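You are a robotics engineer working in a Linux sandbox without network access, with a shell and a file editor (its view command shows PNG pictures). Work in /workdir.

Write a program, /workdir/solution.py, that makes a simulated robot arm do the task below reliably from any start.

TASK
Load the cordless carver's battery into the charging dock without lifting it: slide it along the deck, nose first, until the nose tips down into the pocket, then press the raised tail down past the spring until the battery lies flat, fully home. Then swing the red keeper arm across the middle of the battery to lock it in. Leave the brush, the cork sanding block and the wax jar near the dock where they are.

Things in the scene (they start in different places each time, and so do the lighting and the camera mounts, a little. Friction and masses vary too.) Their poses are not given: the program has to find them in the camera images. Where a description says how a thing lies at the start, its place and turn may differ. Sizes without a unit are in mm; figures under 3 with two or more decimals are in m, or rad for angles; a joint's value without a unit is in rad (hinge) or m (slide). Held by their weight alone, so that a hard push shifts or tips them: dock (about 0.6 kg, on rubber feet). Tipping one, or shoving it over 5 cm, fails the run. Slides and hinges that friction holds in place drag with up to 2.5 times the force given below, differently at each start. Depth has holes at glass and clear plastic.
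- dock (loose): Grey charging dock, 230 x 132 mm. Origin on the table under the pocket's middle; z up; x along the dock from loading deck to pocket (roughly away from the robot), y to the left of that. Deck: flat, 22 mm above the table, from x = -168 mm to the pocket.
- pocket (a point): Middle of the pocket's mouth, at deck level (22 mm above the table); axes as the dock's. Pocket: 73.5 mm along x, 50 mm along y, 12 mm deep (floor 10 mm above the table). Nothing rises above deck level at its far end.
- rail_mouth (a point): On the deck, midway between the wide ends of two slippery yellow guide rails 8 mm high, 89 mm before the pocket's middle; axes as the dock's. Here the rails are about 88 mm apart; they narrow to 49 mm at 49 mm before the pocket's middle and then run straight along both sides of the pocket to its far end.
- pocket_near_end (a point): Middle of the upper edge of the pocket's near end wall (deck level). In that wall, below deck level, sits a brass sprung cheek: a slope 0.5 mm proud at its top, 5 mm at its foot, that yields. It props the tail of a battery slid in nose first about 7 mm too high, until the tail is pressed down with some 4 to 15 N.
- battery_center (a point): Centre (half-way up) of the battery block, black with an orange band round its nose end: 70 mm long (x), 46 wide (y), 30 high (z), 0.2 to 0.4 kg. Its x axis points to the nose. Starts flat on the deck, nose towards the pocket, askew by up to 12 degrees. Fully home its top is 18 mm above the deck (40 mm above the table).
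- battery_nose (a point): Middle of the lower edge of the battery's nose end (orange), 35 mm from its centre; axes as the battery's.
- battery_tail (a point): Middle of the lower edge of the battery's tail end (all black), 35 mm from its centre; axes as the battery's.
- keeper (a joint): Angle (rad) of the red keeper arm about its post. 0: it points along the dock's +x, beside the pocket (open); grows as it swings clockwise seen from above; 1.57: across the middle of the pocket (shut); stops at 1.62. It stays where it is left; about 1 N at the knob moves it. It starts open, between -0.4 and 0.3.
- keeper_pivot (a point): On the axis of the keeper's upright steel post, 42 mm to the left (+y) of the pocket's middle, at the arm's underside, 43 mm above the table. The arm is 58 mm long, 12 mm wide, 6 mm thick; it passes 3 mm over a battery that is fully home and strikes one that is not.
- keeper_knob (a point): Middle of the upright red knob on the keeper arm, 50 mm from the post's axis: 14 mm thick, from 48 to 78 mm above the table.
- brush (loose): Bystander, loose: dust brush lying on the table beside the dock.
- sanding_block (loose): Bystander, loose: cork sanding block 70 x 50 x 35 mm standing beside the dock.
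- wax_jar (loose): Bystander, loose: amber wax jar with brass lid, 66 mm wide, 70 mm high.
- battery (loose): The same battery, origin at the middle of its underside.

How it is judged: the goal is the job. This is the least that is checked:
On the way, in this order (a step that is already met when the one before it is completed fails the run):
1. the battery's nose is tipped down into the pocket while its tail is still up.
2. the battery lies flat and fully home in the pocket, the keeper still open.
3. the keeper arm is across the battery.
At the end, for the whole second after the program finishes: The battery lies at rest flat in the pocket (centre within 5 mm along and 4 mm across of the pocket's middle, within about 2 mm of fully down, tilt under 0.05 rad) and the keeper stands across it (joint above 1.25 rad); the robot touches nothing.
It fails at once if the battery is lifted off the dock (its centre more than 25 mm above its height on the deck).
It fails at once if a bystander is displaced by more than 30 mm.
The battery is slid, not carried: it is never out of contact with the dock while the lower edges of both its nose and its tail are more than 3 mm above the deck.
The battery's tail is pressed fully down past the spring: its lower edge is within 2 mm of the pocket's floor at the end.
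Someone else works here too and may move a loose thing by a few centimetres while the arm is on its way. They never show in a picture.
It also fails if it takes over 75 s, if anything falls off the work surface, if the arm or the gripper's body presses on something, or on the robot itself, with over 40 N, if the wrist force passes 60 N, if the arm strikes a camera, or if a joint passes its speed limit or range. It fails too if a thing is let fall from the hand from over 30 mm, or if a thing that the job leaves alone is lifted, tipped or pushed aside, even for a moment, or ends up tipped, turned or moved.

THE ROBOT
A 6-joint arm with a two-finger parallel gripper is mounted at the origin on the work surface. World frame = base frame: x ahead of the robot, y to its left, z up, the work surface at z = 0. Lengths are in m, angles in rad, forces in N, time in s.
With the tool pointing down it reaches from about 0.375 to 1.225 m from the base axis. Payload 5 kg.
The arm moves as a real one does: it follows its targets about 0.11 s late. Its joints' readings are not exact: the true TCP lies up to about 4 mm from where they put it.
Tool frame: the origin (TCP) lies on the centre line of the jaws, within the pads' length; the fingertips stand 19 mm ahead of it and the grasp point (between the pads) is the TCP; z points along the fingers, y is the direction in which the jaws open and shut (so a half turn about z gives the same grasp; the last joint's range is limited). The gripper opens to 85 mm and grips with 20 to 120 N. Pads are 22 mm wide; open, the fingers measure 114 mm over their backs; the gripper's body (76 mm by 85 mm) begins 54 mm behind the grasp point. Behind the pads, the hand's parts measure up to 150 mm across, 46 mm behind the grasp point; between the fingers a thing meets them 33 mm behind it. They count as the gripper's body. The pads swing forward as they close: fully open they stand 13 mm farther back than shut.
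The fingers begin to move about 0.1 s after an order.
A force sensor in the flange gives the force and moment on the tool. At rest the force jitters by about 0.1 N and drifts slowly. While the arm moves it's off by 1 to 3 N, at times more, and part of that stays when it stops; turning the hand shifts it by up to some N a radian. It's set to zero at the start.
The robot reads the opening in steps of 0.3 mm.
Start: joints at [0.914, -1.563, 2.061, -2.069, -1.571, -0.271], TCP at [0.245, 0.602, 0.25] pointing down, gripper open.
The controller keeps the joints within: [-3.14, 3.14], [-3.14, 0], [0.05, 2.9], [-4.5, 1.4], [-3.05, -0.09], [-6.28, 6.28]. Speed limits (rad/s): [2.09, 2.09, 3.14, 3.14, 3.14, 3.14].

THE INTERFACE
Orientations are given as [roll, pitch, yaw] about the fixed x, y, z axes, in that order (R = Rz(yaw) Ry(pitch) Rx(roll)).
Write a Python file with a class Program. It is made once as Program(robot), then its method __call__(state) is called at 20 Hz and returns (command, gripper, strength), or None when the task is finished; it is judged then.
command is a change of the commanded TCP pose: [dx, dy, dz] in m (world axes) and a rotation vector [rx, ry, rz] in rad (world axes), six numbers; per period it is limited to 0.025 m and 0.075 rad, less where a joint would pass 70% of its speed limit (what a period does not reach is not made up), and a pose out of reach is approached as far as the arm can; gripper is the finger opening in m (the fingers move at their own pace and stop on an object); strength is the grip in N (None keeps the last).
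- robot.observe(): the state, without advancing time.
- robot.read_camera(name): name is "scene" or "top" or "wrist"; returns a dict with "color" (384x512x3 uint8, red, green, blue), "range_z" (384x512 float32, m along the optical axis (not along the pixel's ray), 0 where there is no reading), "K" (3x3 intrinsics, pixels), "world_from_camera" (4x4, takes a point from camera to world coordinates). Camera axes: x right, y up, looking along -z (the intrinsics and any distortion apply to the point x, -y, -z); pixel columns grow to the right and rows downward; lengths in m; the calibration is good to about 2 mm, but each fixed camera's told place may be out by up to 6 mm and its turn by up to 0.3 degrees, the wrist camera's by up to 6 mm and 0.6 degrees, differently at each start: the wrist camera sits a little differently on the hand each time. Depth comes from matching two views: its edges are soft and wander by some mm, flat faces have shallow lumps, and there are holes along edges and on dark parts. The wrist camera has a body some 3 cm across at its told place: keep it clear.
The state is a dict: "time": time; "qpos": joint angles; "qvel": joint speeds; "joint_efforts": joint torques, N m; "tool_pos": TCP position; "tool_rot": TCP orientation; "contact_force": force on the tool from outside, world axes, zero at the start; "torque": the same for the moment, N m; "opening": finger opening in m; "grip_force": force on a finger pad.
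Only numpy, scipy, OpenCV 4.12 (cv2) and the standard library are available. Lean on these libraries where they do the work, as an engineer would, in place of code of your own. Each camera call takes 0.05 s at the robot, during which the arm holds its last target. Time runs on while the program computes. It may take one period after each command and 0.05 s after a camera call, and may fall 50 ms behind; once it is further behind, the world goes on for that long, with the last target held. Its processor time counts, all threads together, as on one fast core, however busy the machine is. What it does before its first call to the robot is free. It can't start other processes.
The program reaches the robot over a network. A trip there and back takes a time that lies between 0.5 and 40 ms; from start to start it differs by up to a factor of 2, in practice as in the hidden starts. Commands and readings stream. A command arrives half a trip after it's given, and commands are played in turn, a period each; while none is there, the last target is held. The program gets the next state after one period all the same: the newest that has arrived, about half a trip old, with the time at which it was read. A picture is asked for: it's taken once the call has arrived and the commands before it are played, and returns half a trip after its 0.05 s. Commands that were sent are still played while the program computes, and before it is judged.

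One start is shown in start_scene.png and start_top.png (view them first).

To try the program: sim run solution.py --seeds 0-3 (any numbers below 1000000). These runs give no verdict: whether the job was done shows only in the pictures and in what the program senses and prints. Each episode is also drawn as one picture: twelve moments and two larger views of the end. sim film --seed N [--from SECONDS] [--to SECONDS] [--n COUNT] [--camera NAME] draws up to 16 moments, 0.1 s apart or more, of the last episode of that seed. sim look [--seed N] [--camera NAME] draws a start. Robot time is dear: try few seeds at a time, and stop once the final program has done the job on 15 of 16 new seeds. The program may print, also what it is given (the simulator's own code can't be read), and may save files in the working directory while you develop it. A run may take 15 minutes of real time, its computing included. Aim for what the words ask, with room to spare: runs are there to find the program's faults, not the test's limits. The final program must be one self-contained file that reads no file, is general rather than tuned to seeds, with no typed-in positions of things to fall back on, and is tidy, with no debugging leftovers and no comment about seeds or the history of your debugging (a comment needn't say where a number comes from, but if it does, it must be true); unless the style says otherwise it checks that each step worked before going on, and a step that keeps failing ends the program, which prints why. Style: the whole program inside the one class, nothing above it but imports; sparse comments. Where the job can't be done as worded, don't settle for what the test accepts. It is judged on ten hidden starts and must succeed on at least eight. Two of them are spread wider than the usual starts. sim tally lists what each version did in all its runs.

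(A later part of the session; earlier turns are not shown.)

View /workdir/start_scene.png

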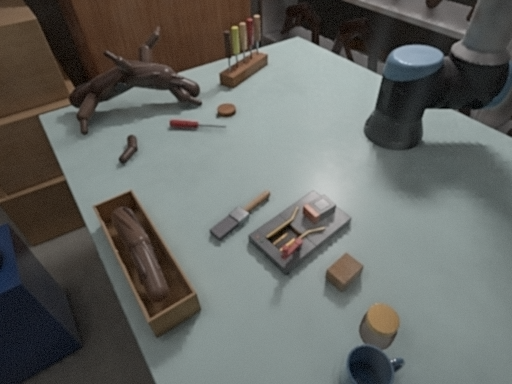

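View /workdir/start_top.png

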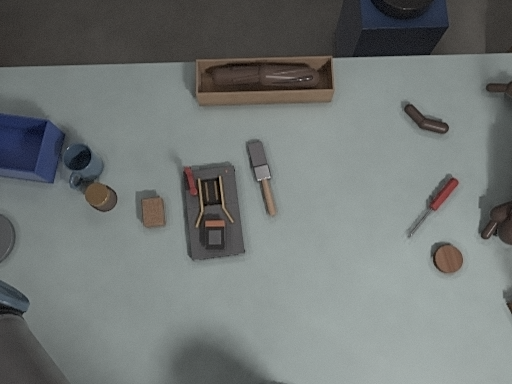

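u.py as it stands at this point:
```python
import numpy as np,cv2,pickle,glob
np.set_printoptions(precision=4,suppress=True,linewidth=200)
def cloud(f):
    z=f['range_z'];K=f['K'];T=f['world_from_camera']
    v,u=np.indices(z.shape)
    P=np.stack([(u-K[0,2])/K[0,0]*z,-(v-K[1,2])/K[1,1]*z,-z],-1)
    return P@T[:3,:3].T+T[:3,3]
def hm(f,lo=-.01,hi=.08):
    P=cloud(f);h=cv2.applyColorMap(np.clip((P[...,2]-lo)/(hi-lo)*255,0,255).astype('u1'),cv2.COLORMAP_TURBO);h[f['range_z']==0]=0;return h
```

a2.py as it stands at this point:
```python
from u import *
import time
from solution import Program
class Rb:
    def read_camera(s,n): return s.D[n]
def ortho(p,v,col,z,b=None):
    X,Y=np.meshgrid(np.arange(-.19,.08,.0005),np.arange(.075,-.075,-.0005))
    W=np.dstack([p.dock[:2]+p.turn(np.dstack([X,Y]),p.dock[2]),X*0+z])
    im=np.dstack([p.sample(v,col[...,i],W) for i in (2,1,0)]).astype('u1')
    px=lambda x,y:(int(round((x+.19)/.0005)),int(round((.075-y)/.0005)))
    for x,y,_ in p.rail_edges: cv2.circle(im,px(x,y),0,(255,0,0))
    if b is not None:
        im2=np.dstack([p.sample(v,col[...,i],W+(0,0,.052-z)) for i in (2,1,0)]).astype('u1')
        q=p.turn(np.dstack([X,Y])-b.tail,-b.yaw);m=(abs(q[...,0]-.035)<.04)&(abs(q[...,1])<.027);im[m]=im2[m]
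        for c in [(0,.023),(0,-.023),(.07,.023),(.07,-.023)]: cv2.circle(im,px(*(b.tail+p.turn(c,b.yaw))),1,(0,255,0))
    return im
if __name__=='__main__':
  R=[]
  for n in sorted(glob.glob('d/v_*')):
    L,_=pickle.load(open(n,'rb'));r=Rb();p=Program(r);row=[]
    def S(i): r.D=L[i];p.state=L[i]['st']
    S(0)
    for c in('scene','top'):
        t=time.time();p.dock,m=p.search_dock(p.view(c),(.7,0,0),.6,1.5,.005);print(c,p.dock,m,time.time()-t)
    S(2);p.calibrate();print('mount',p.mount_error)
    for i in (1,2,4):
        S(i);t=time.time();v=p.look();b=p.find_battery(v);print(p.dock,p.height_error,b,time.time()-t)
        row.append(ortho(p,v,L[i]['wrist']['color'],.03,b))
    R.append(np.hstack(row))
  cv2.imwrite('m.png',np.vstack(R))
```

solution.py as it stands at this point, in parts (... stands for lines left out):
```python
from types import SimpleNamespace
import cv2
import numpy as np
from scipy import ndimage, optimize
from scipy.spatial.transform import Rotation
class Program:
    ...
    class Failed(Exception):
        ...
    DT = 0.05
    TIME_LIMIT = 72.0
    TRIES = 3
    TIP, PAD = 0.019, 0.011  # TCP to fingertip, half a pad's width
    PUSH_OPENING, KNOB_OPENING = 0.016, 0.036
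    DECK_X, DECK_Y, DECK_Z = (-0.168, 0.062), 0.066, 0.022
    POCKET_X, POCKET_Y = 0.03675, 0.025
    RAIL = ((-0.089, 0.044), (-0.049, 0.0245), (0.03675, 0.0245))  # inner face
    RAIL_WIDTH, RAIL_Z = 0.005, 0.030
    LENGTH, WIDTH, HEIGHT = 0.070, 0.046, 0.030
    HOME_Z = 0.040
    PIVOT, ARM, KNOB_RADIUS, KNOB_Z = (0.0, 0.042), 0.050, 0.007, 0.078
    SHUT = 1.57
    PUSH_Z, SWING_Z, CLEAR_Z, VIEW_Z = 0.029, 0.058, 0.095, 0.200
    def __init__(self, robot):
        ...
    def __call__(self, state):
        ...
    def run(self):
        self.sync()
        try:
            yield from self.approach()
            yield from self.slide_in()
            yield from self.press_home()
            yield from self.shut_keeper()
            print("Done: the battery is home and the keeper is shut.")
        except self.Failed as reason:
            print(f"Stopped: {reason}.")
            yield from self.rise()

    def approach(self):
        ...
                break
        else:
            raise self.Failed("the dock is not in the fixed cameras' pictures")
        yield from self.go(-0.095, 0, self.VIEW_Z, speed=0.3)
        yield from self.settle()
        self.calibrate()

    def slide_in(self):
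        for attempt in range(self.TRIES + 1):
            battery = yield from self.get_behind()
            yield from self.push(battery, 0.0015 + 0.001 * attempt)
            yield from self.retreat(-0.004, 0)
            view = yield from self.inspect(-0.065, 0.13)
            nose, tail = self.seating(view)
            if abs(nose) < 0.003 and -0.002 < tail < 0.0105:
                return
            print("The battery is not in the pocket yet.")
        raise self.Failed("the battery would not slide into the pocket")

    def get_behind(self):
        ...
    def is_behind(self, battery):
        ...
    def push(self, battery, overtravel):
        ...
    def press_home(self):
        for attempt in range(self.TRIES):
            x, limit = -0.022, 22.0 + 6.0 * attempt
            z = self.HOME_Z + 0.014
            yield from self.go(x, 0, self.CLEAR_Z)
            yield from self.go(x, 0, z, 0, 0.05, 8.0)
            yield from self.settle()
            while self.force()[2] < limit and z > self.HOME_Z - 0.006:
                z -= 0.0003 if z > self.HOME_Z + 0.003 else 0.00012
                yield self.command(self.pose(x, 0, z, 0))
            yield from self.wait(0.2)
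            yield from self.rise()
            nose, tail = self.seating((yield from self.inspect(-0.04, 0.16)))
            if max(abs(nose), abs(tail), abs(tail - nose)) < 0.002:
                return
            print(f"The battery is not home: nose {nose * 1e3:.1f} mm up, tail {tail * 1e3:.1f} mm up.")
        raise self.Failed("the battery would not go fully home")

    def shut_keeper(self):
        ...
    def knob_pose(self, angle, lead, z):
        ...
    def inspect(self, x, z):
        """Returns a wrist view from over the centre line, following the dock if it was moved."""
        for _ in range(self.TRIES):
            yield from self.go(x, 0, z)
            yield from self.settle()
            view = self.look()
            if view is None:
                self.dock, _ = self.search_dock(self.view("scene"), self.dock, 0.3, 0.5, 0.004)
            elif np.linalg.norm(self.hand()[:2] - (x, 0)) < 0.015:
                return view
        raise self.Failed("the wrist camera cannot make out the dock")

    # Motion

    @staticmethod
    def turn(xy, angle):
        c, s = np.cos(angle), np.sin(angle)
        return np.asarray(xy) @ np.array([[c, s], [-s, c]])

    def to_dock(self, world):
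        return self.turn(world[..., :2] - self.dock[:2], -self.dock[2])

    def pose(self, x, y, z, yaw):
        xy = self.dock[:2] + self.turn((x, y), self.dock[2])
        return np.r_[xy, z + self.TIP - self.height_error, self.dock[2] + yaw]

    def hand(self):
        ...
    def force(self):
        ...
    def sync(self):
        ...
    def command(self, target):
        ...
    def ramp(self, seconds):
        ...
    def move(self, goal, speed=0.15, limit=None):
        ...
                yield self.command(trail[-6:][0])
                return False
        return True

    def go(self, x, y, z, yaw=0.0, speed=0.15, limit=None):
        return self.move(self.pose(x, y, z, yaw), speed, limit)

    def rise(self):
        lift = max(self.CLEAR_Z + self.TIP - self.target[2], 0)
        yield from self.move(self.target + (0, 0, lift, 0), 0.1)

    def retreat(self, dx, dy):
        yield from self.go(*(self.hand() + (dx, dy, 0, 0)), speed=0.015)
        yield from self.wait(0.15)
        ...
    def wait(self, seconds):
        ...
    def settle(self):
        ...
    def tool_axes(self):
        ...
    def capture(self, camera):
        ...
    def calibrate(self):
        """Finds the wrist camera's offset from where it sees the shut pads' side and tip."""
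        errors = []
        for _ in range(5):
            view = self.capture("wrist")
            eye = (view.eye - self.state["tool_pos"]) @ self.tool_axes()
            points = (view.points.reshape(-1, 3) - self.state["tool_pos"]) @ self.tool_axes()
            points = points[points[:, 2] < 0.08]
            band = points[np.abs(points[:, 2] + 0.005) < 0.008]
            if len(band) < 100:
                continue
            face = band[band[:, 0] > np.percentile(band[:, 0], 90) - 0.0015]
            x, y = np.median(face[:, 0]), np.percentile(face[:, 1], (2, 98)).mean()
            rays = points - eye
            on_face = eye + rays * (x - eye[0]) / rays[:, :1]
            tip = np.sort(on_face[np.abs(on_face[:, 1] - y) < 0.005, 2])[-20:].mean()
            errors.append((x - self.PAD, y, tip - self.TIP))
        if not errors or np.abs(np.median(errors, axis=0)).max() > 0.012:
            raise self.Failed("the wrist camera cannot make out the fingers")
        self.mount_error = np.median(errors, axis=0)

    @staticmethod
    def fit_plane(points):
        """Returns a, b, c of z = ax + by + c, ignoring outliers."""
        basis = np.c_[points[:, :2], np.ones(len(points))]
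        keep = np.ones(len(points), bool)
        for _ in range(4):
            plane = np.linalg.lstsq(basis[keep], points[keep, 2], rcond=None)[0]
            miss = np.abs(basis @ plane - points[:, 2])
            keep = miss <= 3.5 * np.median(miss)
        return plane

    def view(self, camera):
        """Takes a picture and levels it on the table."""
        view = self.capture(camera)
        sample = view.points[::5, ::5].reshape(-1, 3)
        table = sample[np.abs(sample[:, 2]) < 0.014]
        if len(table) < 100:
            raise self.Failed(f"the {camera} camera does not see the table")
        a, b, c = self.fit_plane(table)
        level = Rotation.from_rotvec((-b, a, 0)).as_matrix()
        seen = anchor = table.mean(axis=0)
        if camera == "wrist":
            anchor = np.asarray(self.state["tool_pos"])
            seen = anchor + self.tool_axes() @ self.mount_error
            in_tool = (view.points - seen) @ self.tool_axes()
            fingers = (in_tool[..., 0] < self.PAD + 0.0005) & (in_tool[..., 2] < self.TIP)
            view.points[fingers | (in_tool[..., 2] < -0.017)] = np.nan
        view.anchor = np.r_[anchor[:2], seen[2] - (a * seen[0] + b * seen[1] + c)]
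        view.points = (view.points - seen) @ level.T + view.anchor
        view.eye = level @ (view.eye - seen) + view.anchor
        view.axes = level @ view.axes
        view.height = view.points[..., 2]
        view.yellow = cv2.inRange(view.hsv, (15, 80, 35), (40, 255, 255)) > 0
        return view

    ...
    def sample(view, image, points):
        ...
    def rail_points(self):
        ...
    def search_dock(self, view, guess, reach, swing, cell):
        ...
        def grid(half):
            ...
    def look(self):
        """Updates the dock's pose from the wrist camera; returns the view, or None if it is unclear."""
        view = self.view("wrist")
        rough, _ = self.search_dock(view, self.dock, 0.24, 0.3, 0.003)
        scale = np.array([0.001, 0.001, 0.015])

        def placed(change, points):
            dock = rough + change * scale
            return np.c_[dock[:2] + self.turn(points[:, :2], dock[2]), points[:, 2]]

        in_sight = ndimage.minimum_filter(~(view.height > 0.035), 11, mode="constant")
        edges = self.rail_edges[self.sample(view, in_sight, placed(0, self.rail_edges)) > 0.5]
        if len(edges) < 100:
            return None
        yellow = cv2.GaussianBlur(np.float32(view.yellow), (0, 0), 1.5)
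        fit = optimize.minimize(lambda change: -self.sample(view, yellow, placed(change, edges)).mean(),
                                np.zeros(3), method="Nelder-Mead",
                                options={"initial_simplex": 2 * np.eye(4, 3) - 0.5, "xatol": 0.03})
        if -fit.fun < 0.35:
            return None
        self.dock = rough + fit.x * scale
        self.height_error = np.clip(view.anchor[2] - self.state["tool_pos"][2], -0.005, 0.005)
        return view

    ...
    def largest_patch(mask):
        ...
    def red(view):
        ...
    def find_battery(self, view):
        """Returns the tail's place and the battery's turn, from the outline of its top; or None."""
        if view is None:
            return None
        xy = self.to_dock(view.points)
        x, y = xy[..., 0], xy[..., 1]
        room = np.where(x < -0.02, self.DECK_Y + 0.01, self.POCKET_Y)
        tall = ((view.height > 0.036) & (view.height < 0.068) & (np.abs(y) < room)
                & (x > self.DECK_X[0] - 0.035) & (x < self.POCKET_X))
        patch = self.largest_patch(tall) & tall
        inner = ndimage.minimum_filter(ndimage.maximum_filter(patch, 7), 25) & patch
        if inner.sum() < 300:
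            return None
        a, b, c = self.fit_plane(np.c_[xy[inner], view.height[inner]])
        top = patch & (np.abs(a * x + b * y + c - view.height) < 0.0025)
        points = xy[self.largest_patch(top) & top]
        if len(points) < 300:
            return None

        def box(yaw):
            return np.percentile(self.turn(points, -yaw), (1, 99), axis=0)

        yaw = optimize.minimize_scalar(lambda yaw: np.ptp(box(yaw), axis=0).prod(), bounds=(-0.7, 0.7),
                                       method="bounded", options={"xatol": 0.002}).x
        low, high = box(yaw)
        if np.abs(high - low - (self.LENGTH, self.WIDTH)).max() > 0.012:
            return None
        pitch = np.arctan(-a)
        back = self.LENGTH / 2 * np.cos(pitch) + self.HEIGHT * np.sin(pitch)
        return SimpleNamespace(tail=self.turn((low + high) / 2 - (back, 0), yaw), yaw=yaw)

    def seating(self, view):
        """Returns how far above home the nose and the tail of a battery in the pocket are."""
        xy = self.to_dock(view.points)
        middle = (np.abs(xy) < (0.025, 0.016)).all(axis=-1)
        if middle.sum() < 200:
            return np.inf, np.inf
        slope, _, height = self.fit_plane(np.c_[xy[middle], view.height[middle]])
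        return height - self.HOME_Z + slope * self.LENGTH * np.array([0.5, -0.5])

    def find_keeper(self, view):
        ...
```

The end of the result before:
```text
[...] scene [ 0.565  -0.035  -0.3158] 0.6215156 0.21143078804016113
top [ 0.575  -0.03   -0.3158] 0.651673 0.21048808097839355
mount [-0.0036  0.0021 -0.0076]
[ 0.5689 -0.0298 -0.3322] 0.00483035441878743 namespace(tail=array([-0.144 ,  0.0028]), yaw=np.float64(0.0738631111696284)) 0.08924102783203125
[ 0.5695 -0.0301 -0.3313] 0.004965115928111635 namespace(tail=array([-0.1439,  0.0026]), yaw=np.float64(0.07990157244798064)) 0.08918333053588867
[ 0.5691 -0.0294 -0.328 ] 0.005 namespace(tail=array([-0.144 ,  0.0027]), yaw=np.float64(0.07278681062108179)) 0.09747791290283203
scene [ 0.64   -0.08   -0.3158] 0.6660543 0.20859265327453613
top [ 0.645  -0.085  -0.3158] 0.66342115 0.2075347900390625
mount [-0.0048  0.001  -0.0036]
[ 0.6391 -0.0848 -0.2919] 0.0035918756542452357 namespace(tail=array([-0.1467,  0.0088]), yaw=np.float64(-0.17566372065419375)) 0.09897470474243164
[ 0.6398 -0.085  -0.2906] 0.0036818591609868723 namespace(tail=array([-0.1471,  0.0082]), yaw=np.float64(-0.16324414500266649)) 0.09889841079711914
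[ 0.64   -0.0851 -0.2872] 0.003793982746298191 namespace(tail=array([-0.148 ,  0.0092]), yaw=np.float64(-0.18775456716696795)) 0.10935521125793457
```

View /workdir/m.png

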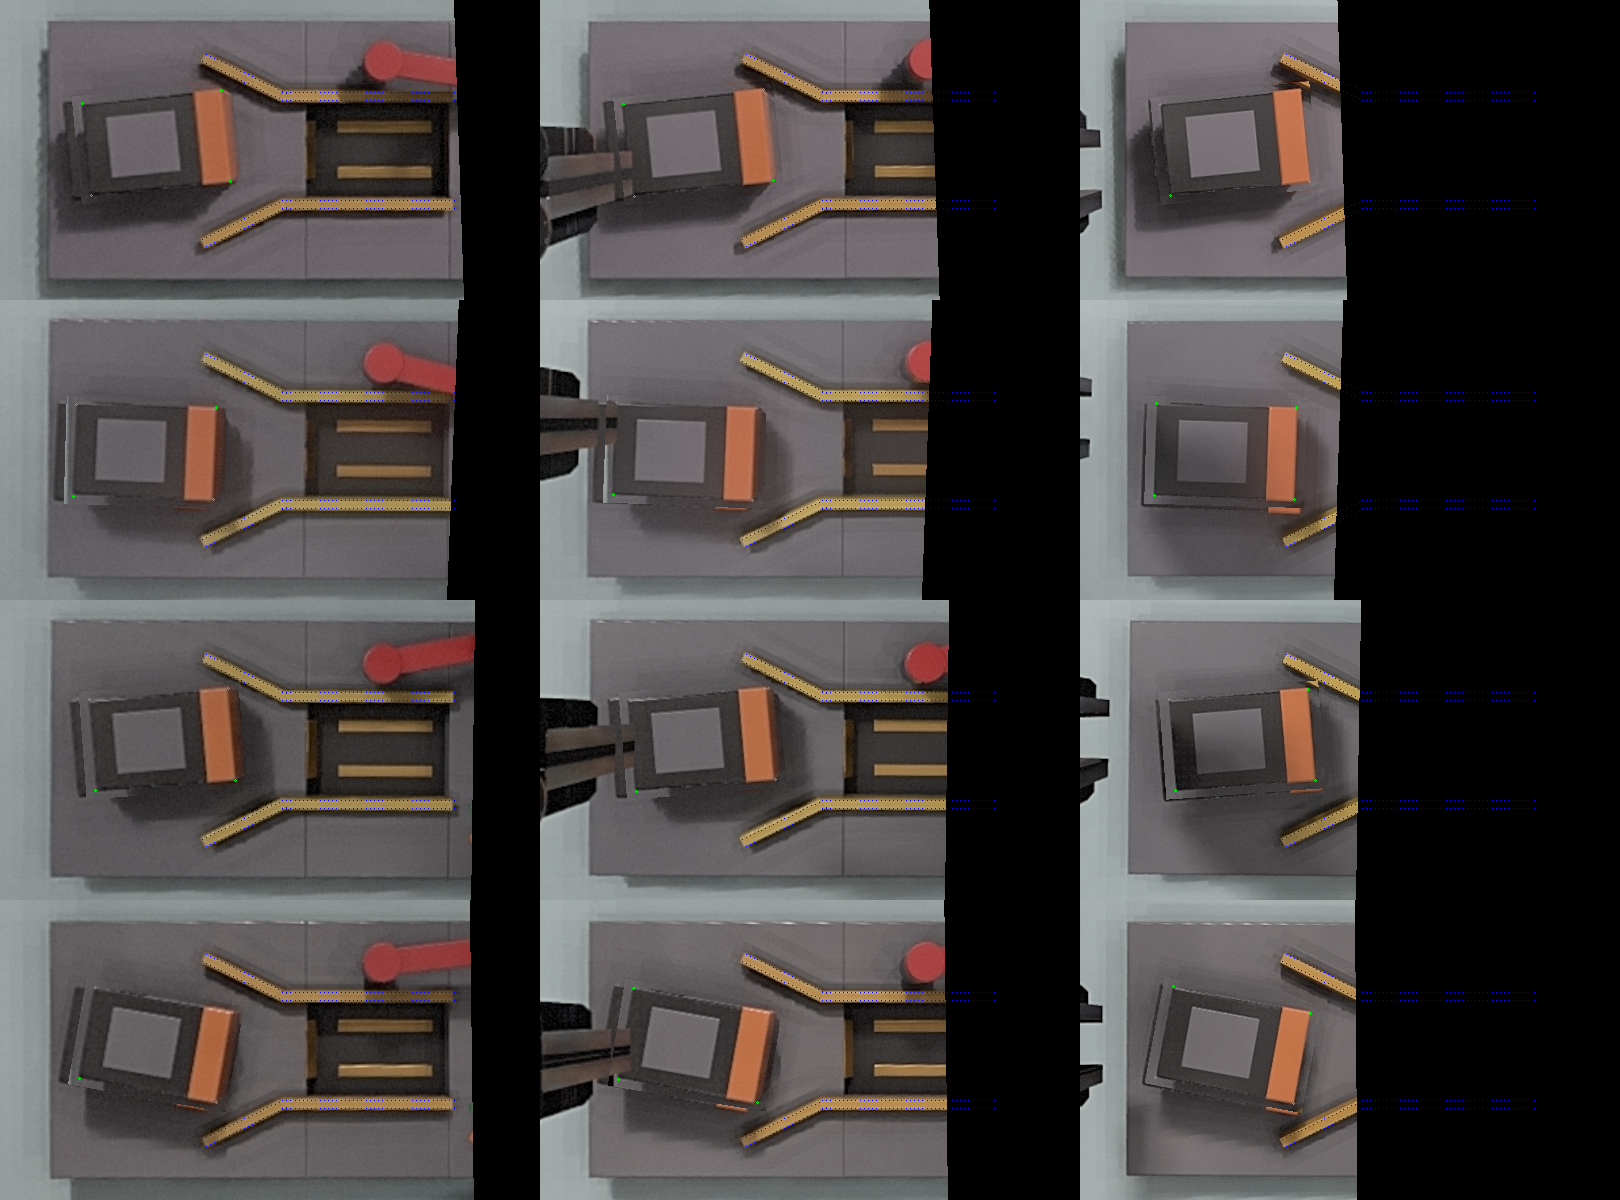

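```bash
cd /workdir; cat > ed.py <<'E'
def edit(*pairs):
    s=open('solution.py').read()
    for a,b in pairs:
        assert s.count(a)==1,(s.count(a),a)
        s=s.replace(a,b)
    open('solution.py','w').write(s)
E
python3 - <<'E'
from ed import edit
edit(
('''            rays = points - eye
            on_face = eye + rays * (x - eye[0]) / rays[:, :1]
            tip = np.sort(on_face[np.abs(on_face[:, 1] - y) < 0.005, 2])[-20:].mean()
            errors.append((x - self.PAD, y, tip - self.TIP))
''','''            errors.append((x - self.PAD, y, 0.0))
'''),
('''            eye = (view.eye - self.state["tool_pos"]) @ self.tool_axes()
''',''),
("wrist camera's offset from where it sees the shut pads' side and tip","wrist camera's sideways offset from where it sees the shut pads"),
('''            yield from self.slide_in()
''','''            yield from self.gauge_height()
            yield from self.slide_in()
'''),
('''    def slide_in(self):
''','''    def gauge_height(self):
        """Touches the battery's top lightly to learn the fingertips' true height."""
        self.opening = self.PUSH_OPENING
        top = self.DECK_Z + self.HEIGHT
        for _ in range(self.TRIES):
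            battery = self.find_battery((yield from self.inspect(-0.105, self.VIEW_Z)))
            if battery is None:
                continue
            spot = battery.tail + self.turn((0.015, 0), battery.yaw)
            yield from self.go(*spot, self.CLEAR_Z)
            if (yield from self.go(*spot, top + 0.007, 0, 0.05, 6.0)):
                yield from self.settle()
                if (yield from self.bear_down(top - 0.007, 0.005, 1.5)):
                    self.height_error = top + self.TIP - self.state["tool_pos"][2]
                    yield from self.rise()
                    return
            yield from self.rise()
        raise self.Failed("could not find and touch the battery on the deck")

    def slide_in(self):
'''),
('''            z = self.HOME_Z + 0.014
''',''),
('''self.go(x, 0, z, 0, 0.05, 8.0)''','''self.go(x, 0, self.HOME_Z + 0.013, 0, 0.05, 8.0)'''),
('''            while self.force()[2] < limit and z > self.HOME_Z - 0.006:
                z -= 0.0003 if z > self.HOME_Z + 0.003 else 0.00012
                yield self.command(self.pose(x, 0, z, 0))
''','''            yield from self.bear_down(self.HOME_Z + 0.001, 0.006, limit)
            yield from self.bear_down(self.HOME_Z - 0.004, 0.002, limit)
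'''),
('''    def rise(self):
''','''    def bear_down(self, floor, speed, limit):
        """Sinks until the upward force reaches the limit (True) or the fingertips the floor (False)."""
        while self.force()[2] < limit:
            if self.hand()[2] <= floor:
                return False
            yield self.command(self.target - (0, 0, speed * self.DT, 0))
        return True

    def rise(self):
'''),
('(in_tool[..., 2] < self.TIP)','(in_tool[..., 2] < self.TIP + 0.004)'),
('view.anchor = np.r_','anchor = np.r_'),('level.T + view.anchor','level.T + anchor'),('seen) + view.anchor','seen) + anchor'),
('''        """Updates the dock's pose from the wrist camera; returns the view, or None if it is unclear."""
        view = self.view("wrist")
''','''        """Returns a wrist view, and updates the dock's pose if the view shows it well enough."""
        view = self.view("wrist")
        view.dock = self.fit_dock(view)
        if view.dock is not None:
            self.dock = view.dock
        return view

    def fit_dock(self, view):
'''),
('''        if -fit.fun < 0.35:
            return None
        self.dock = rough + fit.x * scale
        self.height_error = np.clip(view.anchor[2] - self.state["tool_pos"][2], -0.005, 0.005)
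        return view
''','''        return rough + fit.x * scale if -fit.fun > 0.35 else None
'''),
('''            if view is None:
                self.dock''','''            if view.dock is None:
                self.dock'''),
('''        if view is None:
            return None
        xy = self.to_dock(view.points)
''','''        xy = self.to_dock(view.points)
'''),
('''        if view is None:
            return None
''',''),
('''    @staticmethod
    def red(view):
        hue, saturation = view.hsv[..., 0], view.hsv[..., 1]
        return ((hue < 5) | (hue > 168)) & (saturation > 80)

''',''),
('''        if np.abs(high - low - (self.LENGTH, self.WIDTH)).max() > 0.012:
            return None
        pitch = np.arctan(-a)
        back = self.LENGTH / 2 * np.cos(pitch) + self.HEIGHT * np.sin(pitch)
        return SimpleNamespace(tail=self.turn((low + high) / 2 - (back, 0), yaw), yaw=yaw)
''','''        length, width = high - low
        if not 0.6 < length / self.LENGTH < 1.15 or abs(width - self.WIDTH) > 0.009:  # the nose may be out of view
            return None
        tail = (low[0] - 0.001 + self.HEIGHT * np.sin(np.arctan(a)), (low[1] + high[1]) / 2)
        return SimpleNamespace(tail=self.turn(tail, yaw), yaw=yaw)
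'''),
)
E
cat > tail.py <<'E'

import pickle,time
np.set_printoptions(precision=4,suppress=True,linewidth=200)
Base=Program
class Program(Base):
    def __init__(s,robot):
        s.F=[];s.L=[]
        class W:
            def read_camera(_,n):
                f=robot.read_camera(n);s.F.append((n,f,s.state,s.dock,s.mount_error));return f
        super().__init__(W())
    def __call__(s,st):
        r=super().__call__(st)
        g=s.steps;names=[]
        while g is not None: names.append(g.gi_code.co_name);g=g.gi_yieldfrom
        if s.dock is not None: s.L.append((st['time'],'/'.join(names[1:]),np.r_[s.to_dock(st['tool_pos']),st['tool_pos'][2]-s.TIP+s.height_error],s.hand(),s.force()))
        if r is None:
            n='d/r_%d.pkl'%(time.time()*1000);print(n,s.mount_error,s.height_error);pickle.dump((s.F,s.L),open(n,'wb'))
        return r
    def fit_dock(s,v):
        r=super().fit_dock(v);print('%.1f dock'%s.state['time'],r,end=' ');return r
    def find_battery(s,v):
        r=super().find_battery(v);print('bat',r and np.r_[r.tail,r.yaw],'hand',s.hand());return r
    def seating(s,v):
        r=super().seating(v);print('seat',r);return r
    def find_keeper(s,v):
        r=super().find_keeper(v);print('keeper',r);return r
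E
cat solution.py tail.py > dbg.py; sim run dbg.py --seeds 3
```

```text
seed 3: ran (41.09 s, 0.82 s of it while the program computed)
  peaks (forces smoothed over 0.04 s; joint_speed as a share of its limit): {'wrist_N': 27.93, 'joint_speed': 0.45}
  printed:
    4.0 dock [ 0.6379 -0.0235  0.1097] bat [-0.1455 -0.      0.1108] hand [-0.1036 -0.0035  0.2    -0.0307]
    9.4 dock [ 0.6381 -0.0234  0.1105] bat [-0.1461 -0.0004  0.1124] hand [-0.1053  0.      0.2    -0.0008]
    10.9 dock [ 0.6388 -0.025   0.0929] bat [-0.1466 -0.001   0.1185] hand [-0.1693 -0.0043  0.095   0.13  ]
    12.1 dock [ 0.6394 -0.025   0.0918] bat [-0.147  -0.0007  0.1141] hand [-0.17   -0.0038  0.068   0.1195]
    13.6 dock None bat [-0.1469 -0.0009  0.1228] hand [-0.1698 -0.0033  0.029   0.1141]
    14.8 dock [ 0.6384 -0.0245  0.0978] bat [-0.1355  0.0003  0.0708] hand [-0.1471 -0.0009  0.029   0.0733]
    15.9 dock [ 0.6386 -0.0234  0.1097] bat [-0.1185  0.0002 -0.0103] hand [-0.1302  0.0001  0.029  -0.0119]
    17.1 dock [ 0.6383 -0.0233  0.1116] bat [-0.0961 -0.     -0.0022] hand [-0.1077 -0.0002  0.029  -0.0019]
    23.4 dock [ 0.6382 -0.0246  0.0964] seat [0.0009 0.008 ]
    30.1 dock [ 0.6384 -0.0234  0.1098] seat [0.0007 0.0013]
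    31.0 dock [ 0.638 -0.024  0.105] keeper 0.142454604048969
    32.3 dock None keeper 0.13486543630916867
    39.6 dock [ 0.6378 -0.0233  0.1146] keeper 1.5535249509442661
    Done: the battery is home and the keeper is shut.
    d/r_1799215029527.pkl [-0.0003  0.0007  0.    ] -0.00010912626308146045
seed 3 drawn, picture: /workdir/pics/film_7_3.png
1 run
```

View /workdir/pics/film_7_3.png

```bash
cd /workdir; cat > lg.py <<'E'
from u import *
import sys
F,L=pickle.load(open(sorted(glob.glob('d/r_*'))[int(sys.argv[1])],'rb'))
for i,(t,n,p,h,f) in enumerate(L):
    if any(k in n for k in sys.argv[3:]) and i%int(sys.argv[2])==0 and 'inspect' not in n: print('%.2f'%t,n[-22:],(p*1e3).round(1),round(h[3],2),f.round(1))
E
python3 lg.py -1 3 push retreat bear_down press_home/wait gauge_height/rise; python3 lg.py -1 6 shut
cat > a3.py <<'E'
from a2 import *
import sys
F,L=pickle.load(open(sorted(glob.glob('d/r_*'))[int(sys.argv[1])],'rb'));R=[]
r=Rb();p=Program(r)
for n,f,st,d,me in F[6:]:
    if n!='wrist':continue
    r.D={n:f};p.state=st;p.dock=d;p.mount_error=me;v=p.look();print(st['time'],v.dock)
    im=f['color'][...,::-1].copy()
    cv2.drawContours(im,cv2.findContours(np.uint8(v.yellow),1,1)[0],-1,(0,255,0),1)
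    W=np.c_[p.dock[:2]+p.turn(p.rail_edges[:,:2],p.dock[2]),p.rail_edges[:,2]]
    for x,y,z in (W-v.eye)@v.axes: cv2.circle(im,(int(round(v.K[0,2]-v.K[0,0]*x/z)),int(round(v.K[1,2]+v.K[1,1]*y/z))),0,(255,0,0))
    R.append(im)
while len(R)%4:R.append(R[0]*0)
cv2.imwrite('m.png',np.vstack([np.hstack(R[i:i+4]) for i in range(0,len(R),4)]))
E
python3 a3.py -1
```

View /workdir/m.png

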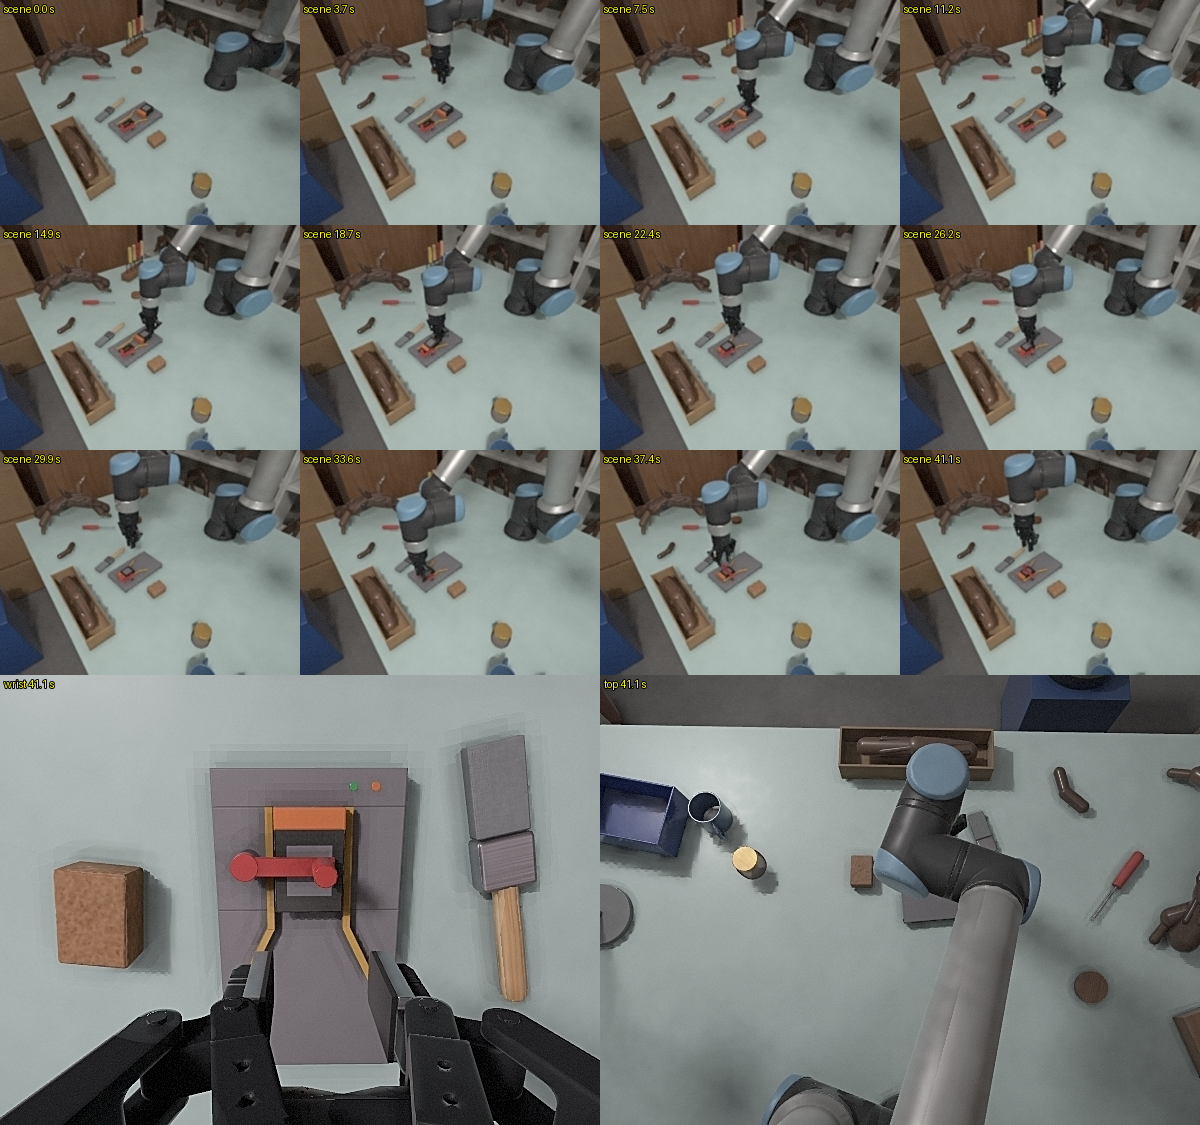

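```text
6.23 gauge_height/bear_down [-130.6    1.6   58.9] -0.0 [-0.4 -0.3 -0.1]
6.38 gauge_height/bear_down [-130.6    1.6   58.3] -0.0 [ 0.1 -0.2 -0.1]
6.53 gauge_height/bear_down [-130.6    1.6   57.6] -0.0 [-0.5  0.   0.4]
6.68 gauge_height/bear_down [-130.6    1.6   56.9] -0.0 [-0.4  0.4  0.2]
6.83 gauge_height/bear_down [-130.6    1.6   56.1] -0.0 [-0.6  0.2  0.3]
6.98 gauge_height/bear_down [-130.6    1.6   55.3] -0.0 [-0.2  0.3 -0. ]
7.13 gauge_height/bear_down [-130.6    1.6   54.6] -0.0 [-0.2 -0.3 -0.4]
7.28 gauge_height/bear_down [-130.6    1.6   53.8] -0.0 [-0.  -0.7  0.2]
7.43 gauge_height/bear_down [-130.6    1.6   53.1] -0.0 [-0.1  0.  -0.3]
7.58 gauge_height/bear_down [-130.6    1.6   52.3] -0.0 [-0.1 -0.5 -0.3]
7.73 gauge_height/rise/move [-130.4    1.5   52. ] -0.0 [-0.6 -0.2  3.2]
7.88 gauge_height/rise/move [-130.8    1.7   58.3] -0.0 [-0.2 -0.7 -0.5]
8.03 gauge_height/rise/move [-130.6    1.6   73.7] -0.0 [-0.5 -0.8 -0.8]
13.78 slide_in/push/move [-169.9   -3.3   29. ] 0.11 [-0.1 -0.5  0.1]
13.93 slide_in/push/move [-169.2   -3.2   29. ] 0.11 [-0.4 -0.2  0.1]
14.08 slide_in/push/move [-166.2   -2.9   29. ] 0.1 [-1.3  0.2  0.1]
14.23 slide_in/push/move [-161.4   -2.5   29. ] 0.09 [-0.2 -0.6 -0.5]
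14.38 slide_in/push/move [-156.2   -2.    29. ] 0.08 [-0.8 -0.2  0.7]
14.53 slide_in/push/move [-151.5   -1.5   29. ] 0.08 [-1.3 -0.   0.2]
14.68 slide_in/push/wait [-148.7   -1.3   29. ] 0.08 [-1.2 -0.2  0. ]
14.83 slide_in/push/move [-147.2   -0.9   29. ] 0.07 [-2.  -0.2  0.3]
15.11 slide_in/push/move [-146.8   -0.9   29. ] 0.06 [-1.4  0.1  0.9]
15.26 slide_in/push/move [-144.2   -0.8   29. ] 0.04 [-1.9 -0.1  0.5]
15.41 slide_in/push/move [-139.3   -0.6   29. ] 0.01 [-0.8  0.   0.3]
15.56 slide_in/push/move [-134.2   -0.5   29. ] 0.0 [-0.5 -0.6  0.2]
15.71 slide_in/push/wait [-130.8   -0.4   29. ] 0.0 [-0.1 -0.7  0.1]
15.86 slide_in/push/move [-130.3    0.1   29. ] -0.01 [-1.  -0.4  0.3]
16.13 slide_in/push/move [-130.     0.1   29. ] -0.01 [-0.9 -0.8  0.8]
16.28 slide_in/push/move [-127.8    0.1   29. ] -0.01 [-1.  -0.8  1.2]
16.43 slide_in/push/move [-123.5    0.    29. ] -0.0 [-2.2 -0.2  1. ]
16.58 slide_in/push/move [-118.1   -0.1   29. ] -0.0 [-1.6 -0.1  0.4]
16.73 slide_in/push/move [-113.    -0.2   29. ] -0.0 [-1.  -0.8  0. ]
16.88 slide_in/push/wait [-109.4   -0.3   29. ] 0.0 [-1.1 -0.2 -0.2]
17.03 slide_in/push/wait [-108.1   -0.3   29. ] 0.0 [-1.1 -0.   0.9]
17.32 slide_in/push/move [-107.8   -0.2   29. ] -0.0 [-1.  -0.2  0.5]
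17.47 slide_in/push/move [-107.1   -0.2   29. ] -0.0 [-1.5 -0.3  0.7]
17.62 slide_in/push/move [-105.3   -0.2   29. ] -0.0 [-1.3 -0.2  1. ]
17.77 slide_in/push/move [-102.3   -0.2   29. ] -0.0 [-0.6 -0.2  0.9]
17.92 slide_in/push/move [-98.4  -0.2  29. ] -0.0 [-1.1 -0.   0.7]
18.07 slide_in/push/move [-93.8  -0.2  29. ] -0.0 [-1.7 -1.1  1.1]
18.22 slide_in/push/move [-88.6  -0.2  29. ] -0.0 [-0.4 -1.3  1.2]
18.37 slide_in/push/move [-83.2  -0.2  29. ] -0.0 [-1.4 -0.2  1. ]
18.52 slide_in/push/move [-77.6  -0.2  29. ] -0.0 [-0.5 -1.1  1.3]
18.67 slide_in/push/move [-72.1  -0.2  29. ] -0.0 [-0.6  0.3  0. ]
18.82 slide_in/push/move [-67.1  -0.2  29. ] -0.0 [-0.5 -0.5 -0.6]
18.97 slide_in/push/move [-62.5  -0.2  29. ] -0.0 [-0.5  0.2  0.1]
19.12 slide_in/push/move [-58.6  -0.2  29. ] -0.0 [-0.9 -0.3 -0.3]
19.27 slide_in/push/move [-55.7  -0.2  29. ] -0.0 [-1.3 -0.4  0.4]
19.42 slide_in/push [-53.9  -0.2  29. ] 0.0 [-0.7 -1.1  0. ]
19.57 slide_in/push [-53.3  -0.2  29. ] 0.0 [-0.9 -0.3 -0.5]
19.72 slide_in/push [-52.7  -0.2  29. ] 0.0 [-0.3 -0.4 -0.2]
19.87 slide_in/push [-51.9  -0.2  29. ] 0.0 [-0.7 -0.5 -0.4]
20.02 slide_in/push [-51.2  -0.2  29. ] 0.0 [-0.6  0.  -0.1]
20.17 slide_in/push [-50.4  -0.2  29. ] 0.0 [-0.8 -0.3 -0.1]
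20.32 slide_in/push [-49.7  -0.2  29. ] 0.0 [-1.3 -0.2 -0.6]
20.47 slide_in/push [-48.9  -0.2  29. ] 0.0 [-1.  -0.4 -0.5]
20.62 slide_in/push [-48.2  -0.2  29. ] 0.0 [-0.8 -0.2 -0.6]
20.77 slide_in/push [-47.4  -0.2  29. ] 0.0 [-1.7 -0.3 -0.4]
20.92 slide_in/push [-46.6  -0.2  29. ] 0.0 [-0.4 -0.1  0.2]
21.07 slide_in/push [-45.9  -0.2  29. ] 0.0 [-0.4 -0.5 -0.5]
21.22 slide_in/push [-45.1  -0.2  29. ] 0.0 [-0.2 -0.4 -0. ]
21.37 slide_in/retreat/move [-44.6  -0.2  28.9] 0.0 [-3.9 -0.4  1.8]
21.52 slide_in/retreat/move [-45.   -0.3  29. ] 0.0 [0.5 0.  0.1]
21.67 slide_in/retreat/wait [-47.3  -0.2  29. ] 0.0 [-0.1 -0.1  0.2]
21.82 e_in/retreat/rise/move [-48.   -0.2  29. ] 0.0 [ 0.3 -0.1  0.3]
21.97 e_in/retreat/rise/move [-48.2  -0.2  32.3] 0.0 [ 0.2  0.2 -1.1]
22.12 e_in/retreat/rise/move [-48.1  -0.2  46. ] 0.0 [-0.1 -1.8 -1.3]
22.27 e_in/retreat/rise/move [-48.   -0.2  65.9] 0.0 [-1.   0.3  0.1]
22.42 e_in/retreat/rise/move [-47.8  -0.3  84.4] 0.0 [-0.4 -0.6  0.7]
25.33 press_home/bear_down [-22.   0.  53.] -0.0 [ 0.2 -0.2  0.6]
25.48 press_home/bear_down [-22.   -0.   52.5] -0.0 [ 0.3 -0.7  0.5]
25.63 press_home/bear_down [-22.    0.   51.6] -0.0 [ 0.5 -0.7  0.1]
25.78 press_home/bear_down [-22.    0.   50.7] -0.0 [ 0.3 -0.1  0.7]
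25.93 press_home/bear_down [-22.   -0.   49.8] -0.0 [ 0.5 -0.7  0.5]
26.08 press_home/bear_down [-22.   -0.   48.9] -0.0 [-0.1  0.  -0.3]
26.23 press_home/bear_down [-22.   0.  48.] -0.0 [0.5 0.2 0.2]
26.38 press_home/bear_down [-22.    0.   47.1] -0.0 [ 0.6 -0.6  0. ]
26.53 press_home/bear_down [-22.   -0.   46.2] -0.0 [-0.9  0.   3. ]
26.68 press_home/bear_down [-22.1  -0.   45.4] -0.0 [-4.8 -0.2  7. ]
26.83 press_home/bear_down [-22.2  -0.   44.5] -0.0 [-5.2  0.   7. ]
26.98 press_home/bear_down [-22.2  -0.   43.6] -0.0 [-4.7 -0.8  6.8]
27.13 press_home/bear_down [-22.1  -0.   42.7] -0.0 [-5.4 -0.6  7.5]
27.28 press_home/bear_down [-22.    0.   41.7] -0.0 [ 0.  -0.4 -0. ]
27.43 press_home/bear_down [-22.   0.  41.] -0.0 [-0.1 -0.5 -0.3]
27.58 press_home/bear_down [-22.    0.   40.6] -0.0 [ 0.3 -0.8 -0.3]
27.73 press_home/bear_down [-22.    0.   40.3] -0.0 [ 0.2 -1.   0.2]
27.88 press_home/bear_down [-22.   -0.   40.1] -0.0 [-2.   0.2  5. ]
28.03 press_home/bear_down [-21.9  -0.   40. ] -0.0 [-6.3  1.8 12.2]
28.18 press_home/bear_down [-21.9  -0.   39.9] -0.0 [-10.4   2.7  20.7]
28.33 press_home/wait [-21.7  -0.1  39.8] -0.0 [-11.3   2.8  24.3]
31.22 shut_keeper/move [-18.4   1.  159.1] -0.02 [-1.2  0.2  1. ]
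31.52 shut_keeper/move [  6.4  13.2 136. ] -0.1 [ 0.7  1.2 -0.2]
31.82 shut_keeper/move [ 40.7  30.4 103.3] -0.14 [ 0.5  0.3 -0.7]
32.12 hut_keeper/settle/wait [49.4 34.9 95. ] -0.14 [-0.1 -0.2  0.3]
32.48 shut_keeper/move [49.5 34.9 94.7] -0.14 [ 0.1 -0.2 -0.1]
32.78 shut_keeper/move [49.6 35.  84.6] -0.14 [-0.1  0.3  1.1]
33.08 shut_keeper/move [49.5 35.2 68. ] -0.14 [0.2 0.2 0.9]
33.38 shut_keeper/move [49.5 35.2 58.4] -0.13 [-0.   0.   0.1]
33.68 shut_keeper/move [48.8 29.7 58. ] -0.13 [ 0.4  1.2 -0.7]
33.98 shut_keeper [48.1 24.4 58. ] -0.16 [-0.1  0.7 -0.1]
34.28 shut_keeper [46.9 21.5 58. ] -0.27 [ 0.7  1.7 -0.3]
34.58 shut_keeper [43.4 15.  58. ] -0.45 [ 0.4  1.  -0.3]
34.88 shut_keeper [37.2  6.9 58. ] -0.67 [1.  1.6 0.4]
35.18 shut_keeper [28.  -0.7 58. ] -0.91 [-0.4  0.7 -0.9]
35.48 shut_keeper [16.9 -6.1 57.9] -1.15 [ 0.2  0.6 -0.7]
35.78 shut_keeper [ 5.8 -8.7 58. ] -1.35 [-0.3 -0.3 -0.6]
36.08 shut_keeper [-3.5 -9.  58. ] -1.5 [-0.2  1.2 -0.5]
36.38 shut_keeper [-9.4 -8.2 58. ] -1.57 [-0.4  0.4 -1.3]
36.68 shut_keeper/move [-10.9  -8.   58. ] -1.57 [-0.7 -0.  -1. ]
36.98 shut_keeper/rise/move [-4. -8. 58.] -1.57 [-2.4 -0.6 -0.4]
37.28 shut_keeper/rise/move [-0.1 -8.  69.3] -1.57 [-2.  -0.5 -0.8]
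4.0167 [ 0.6379 -0.0235  0.1097]
9.4333 [ 0.6381 -0.0234  0.1105]
10.8583 [ 0.6388 -0.025   0.0929]
12.0833 [ 0.6394 -0.025   0.0918]
13.6083 None
14.8333 [ 0.6384 -0.0245  0.0978]
15.8583 [ 0.6386 -0.0234  0.1097]
17.0833 [ 0.6383 -0.0233  0.1116]
23.3667 [ 0.6382 -0.0246  0.0964]
30.0833 [ 0.6384 -0.0234  0.1098]
31.0 [ 0.638 -0.024  0.105]
32.2667 None
39.6333 [ 0.6378 -0.0233  0.1146]
```

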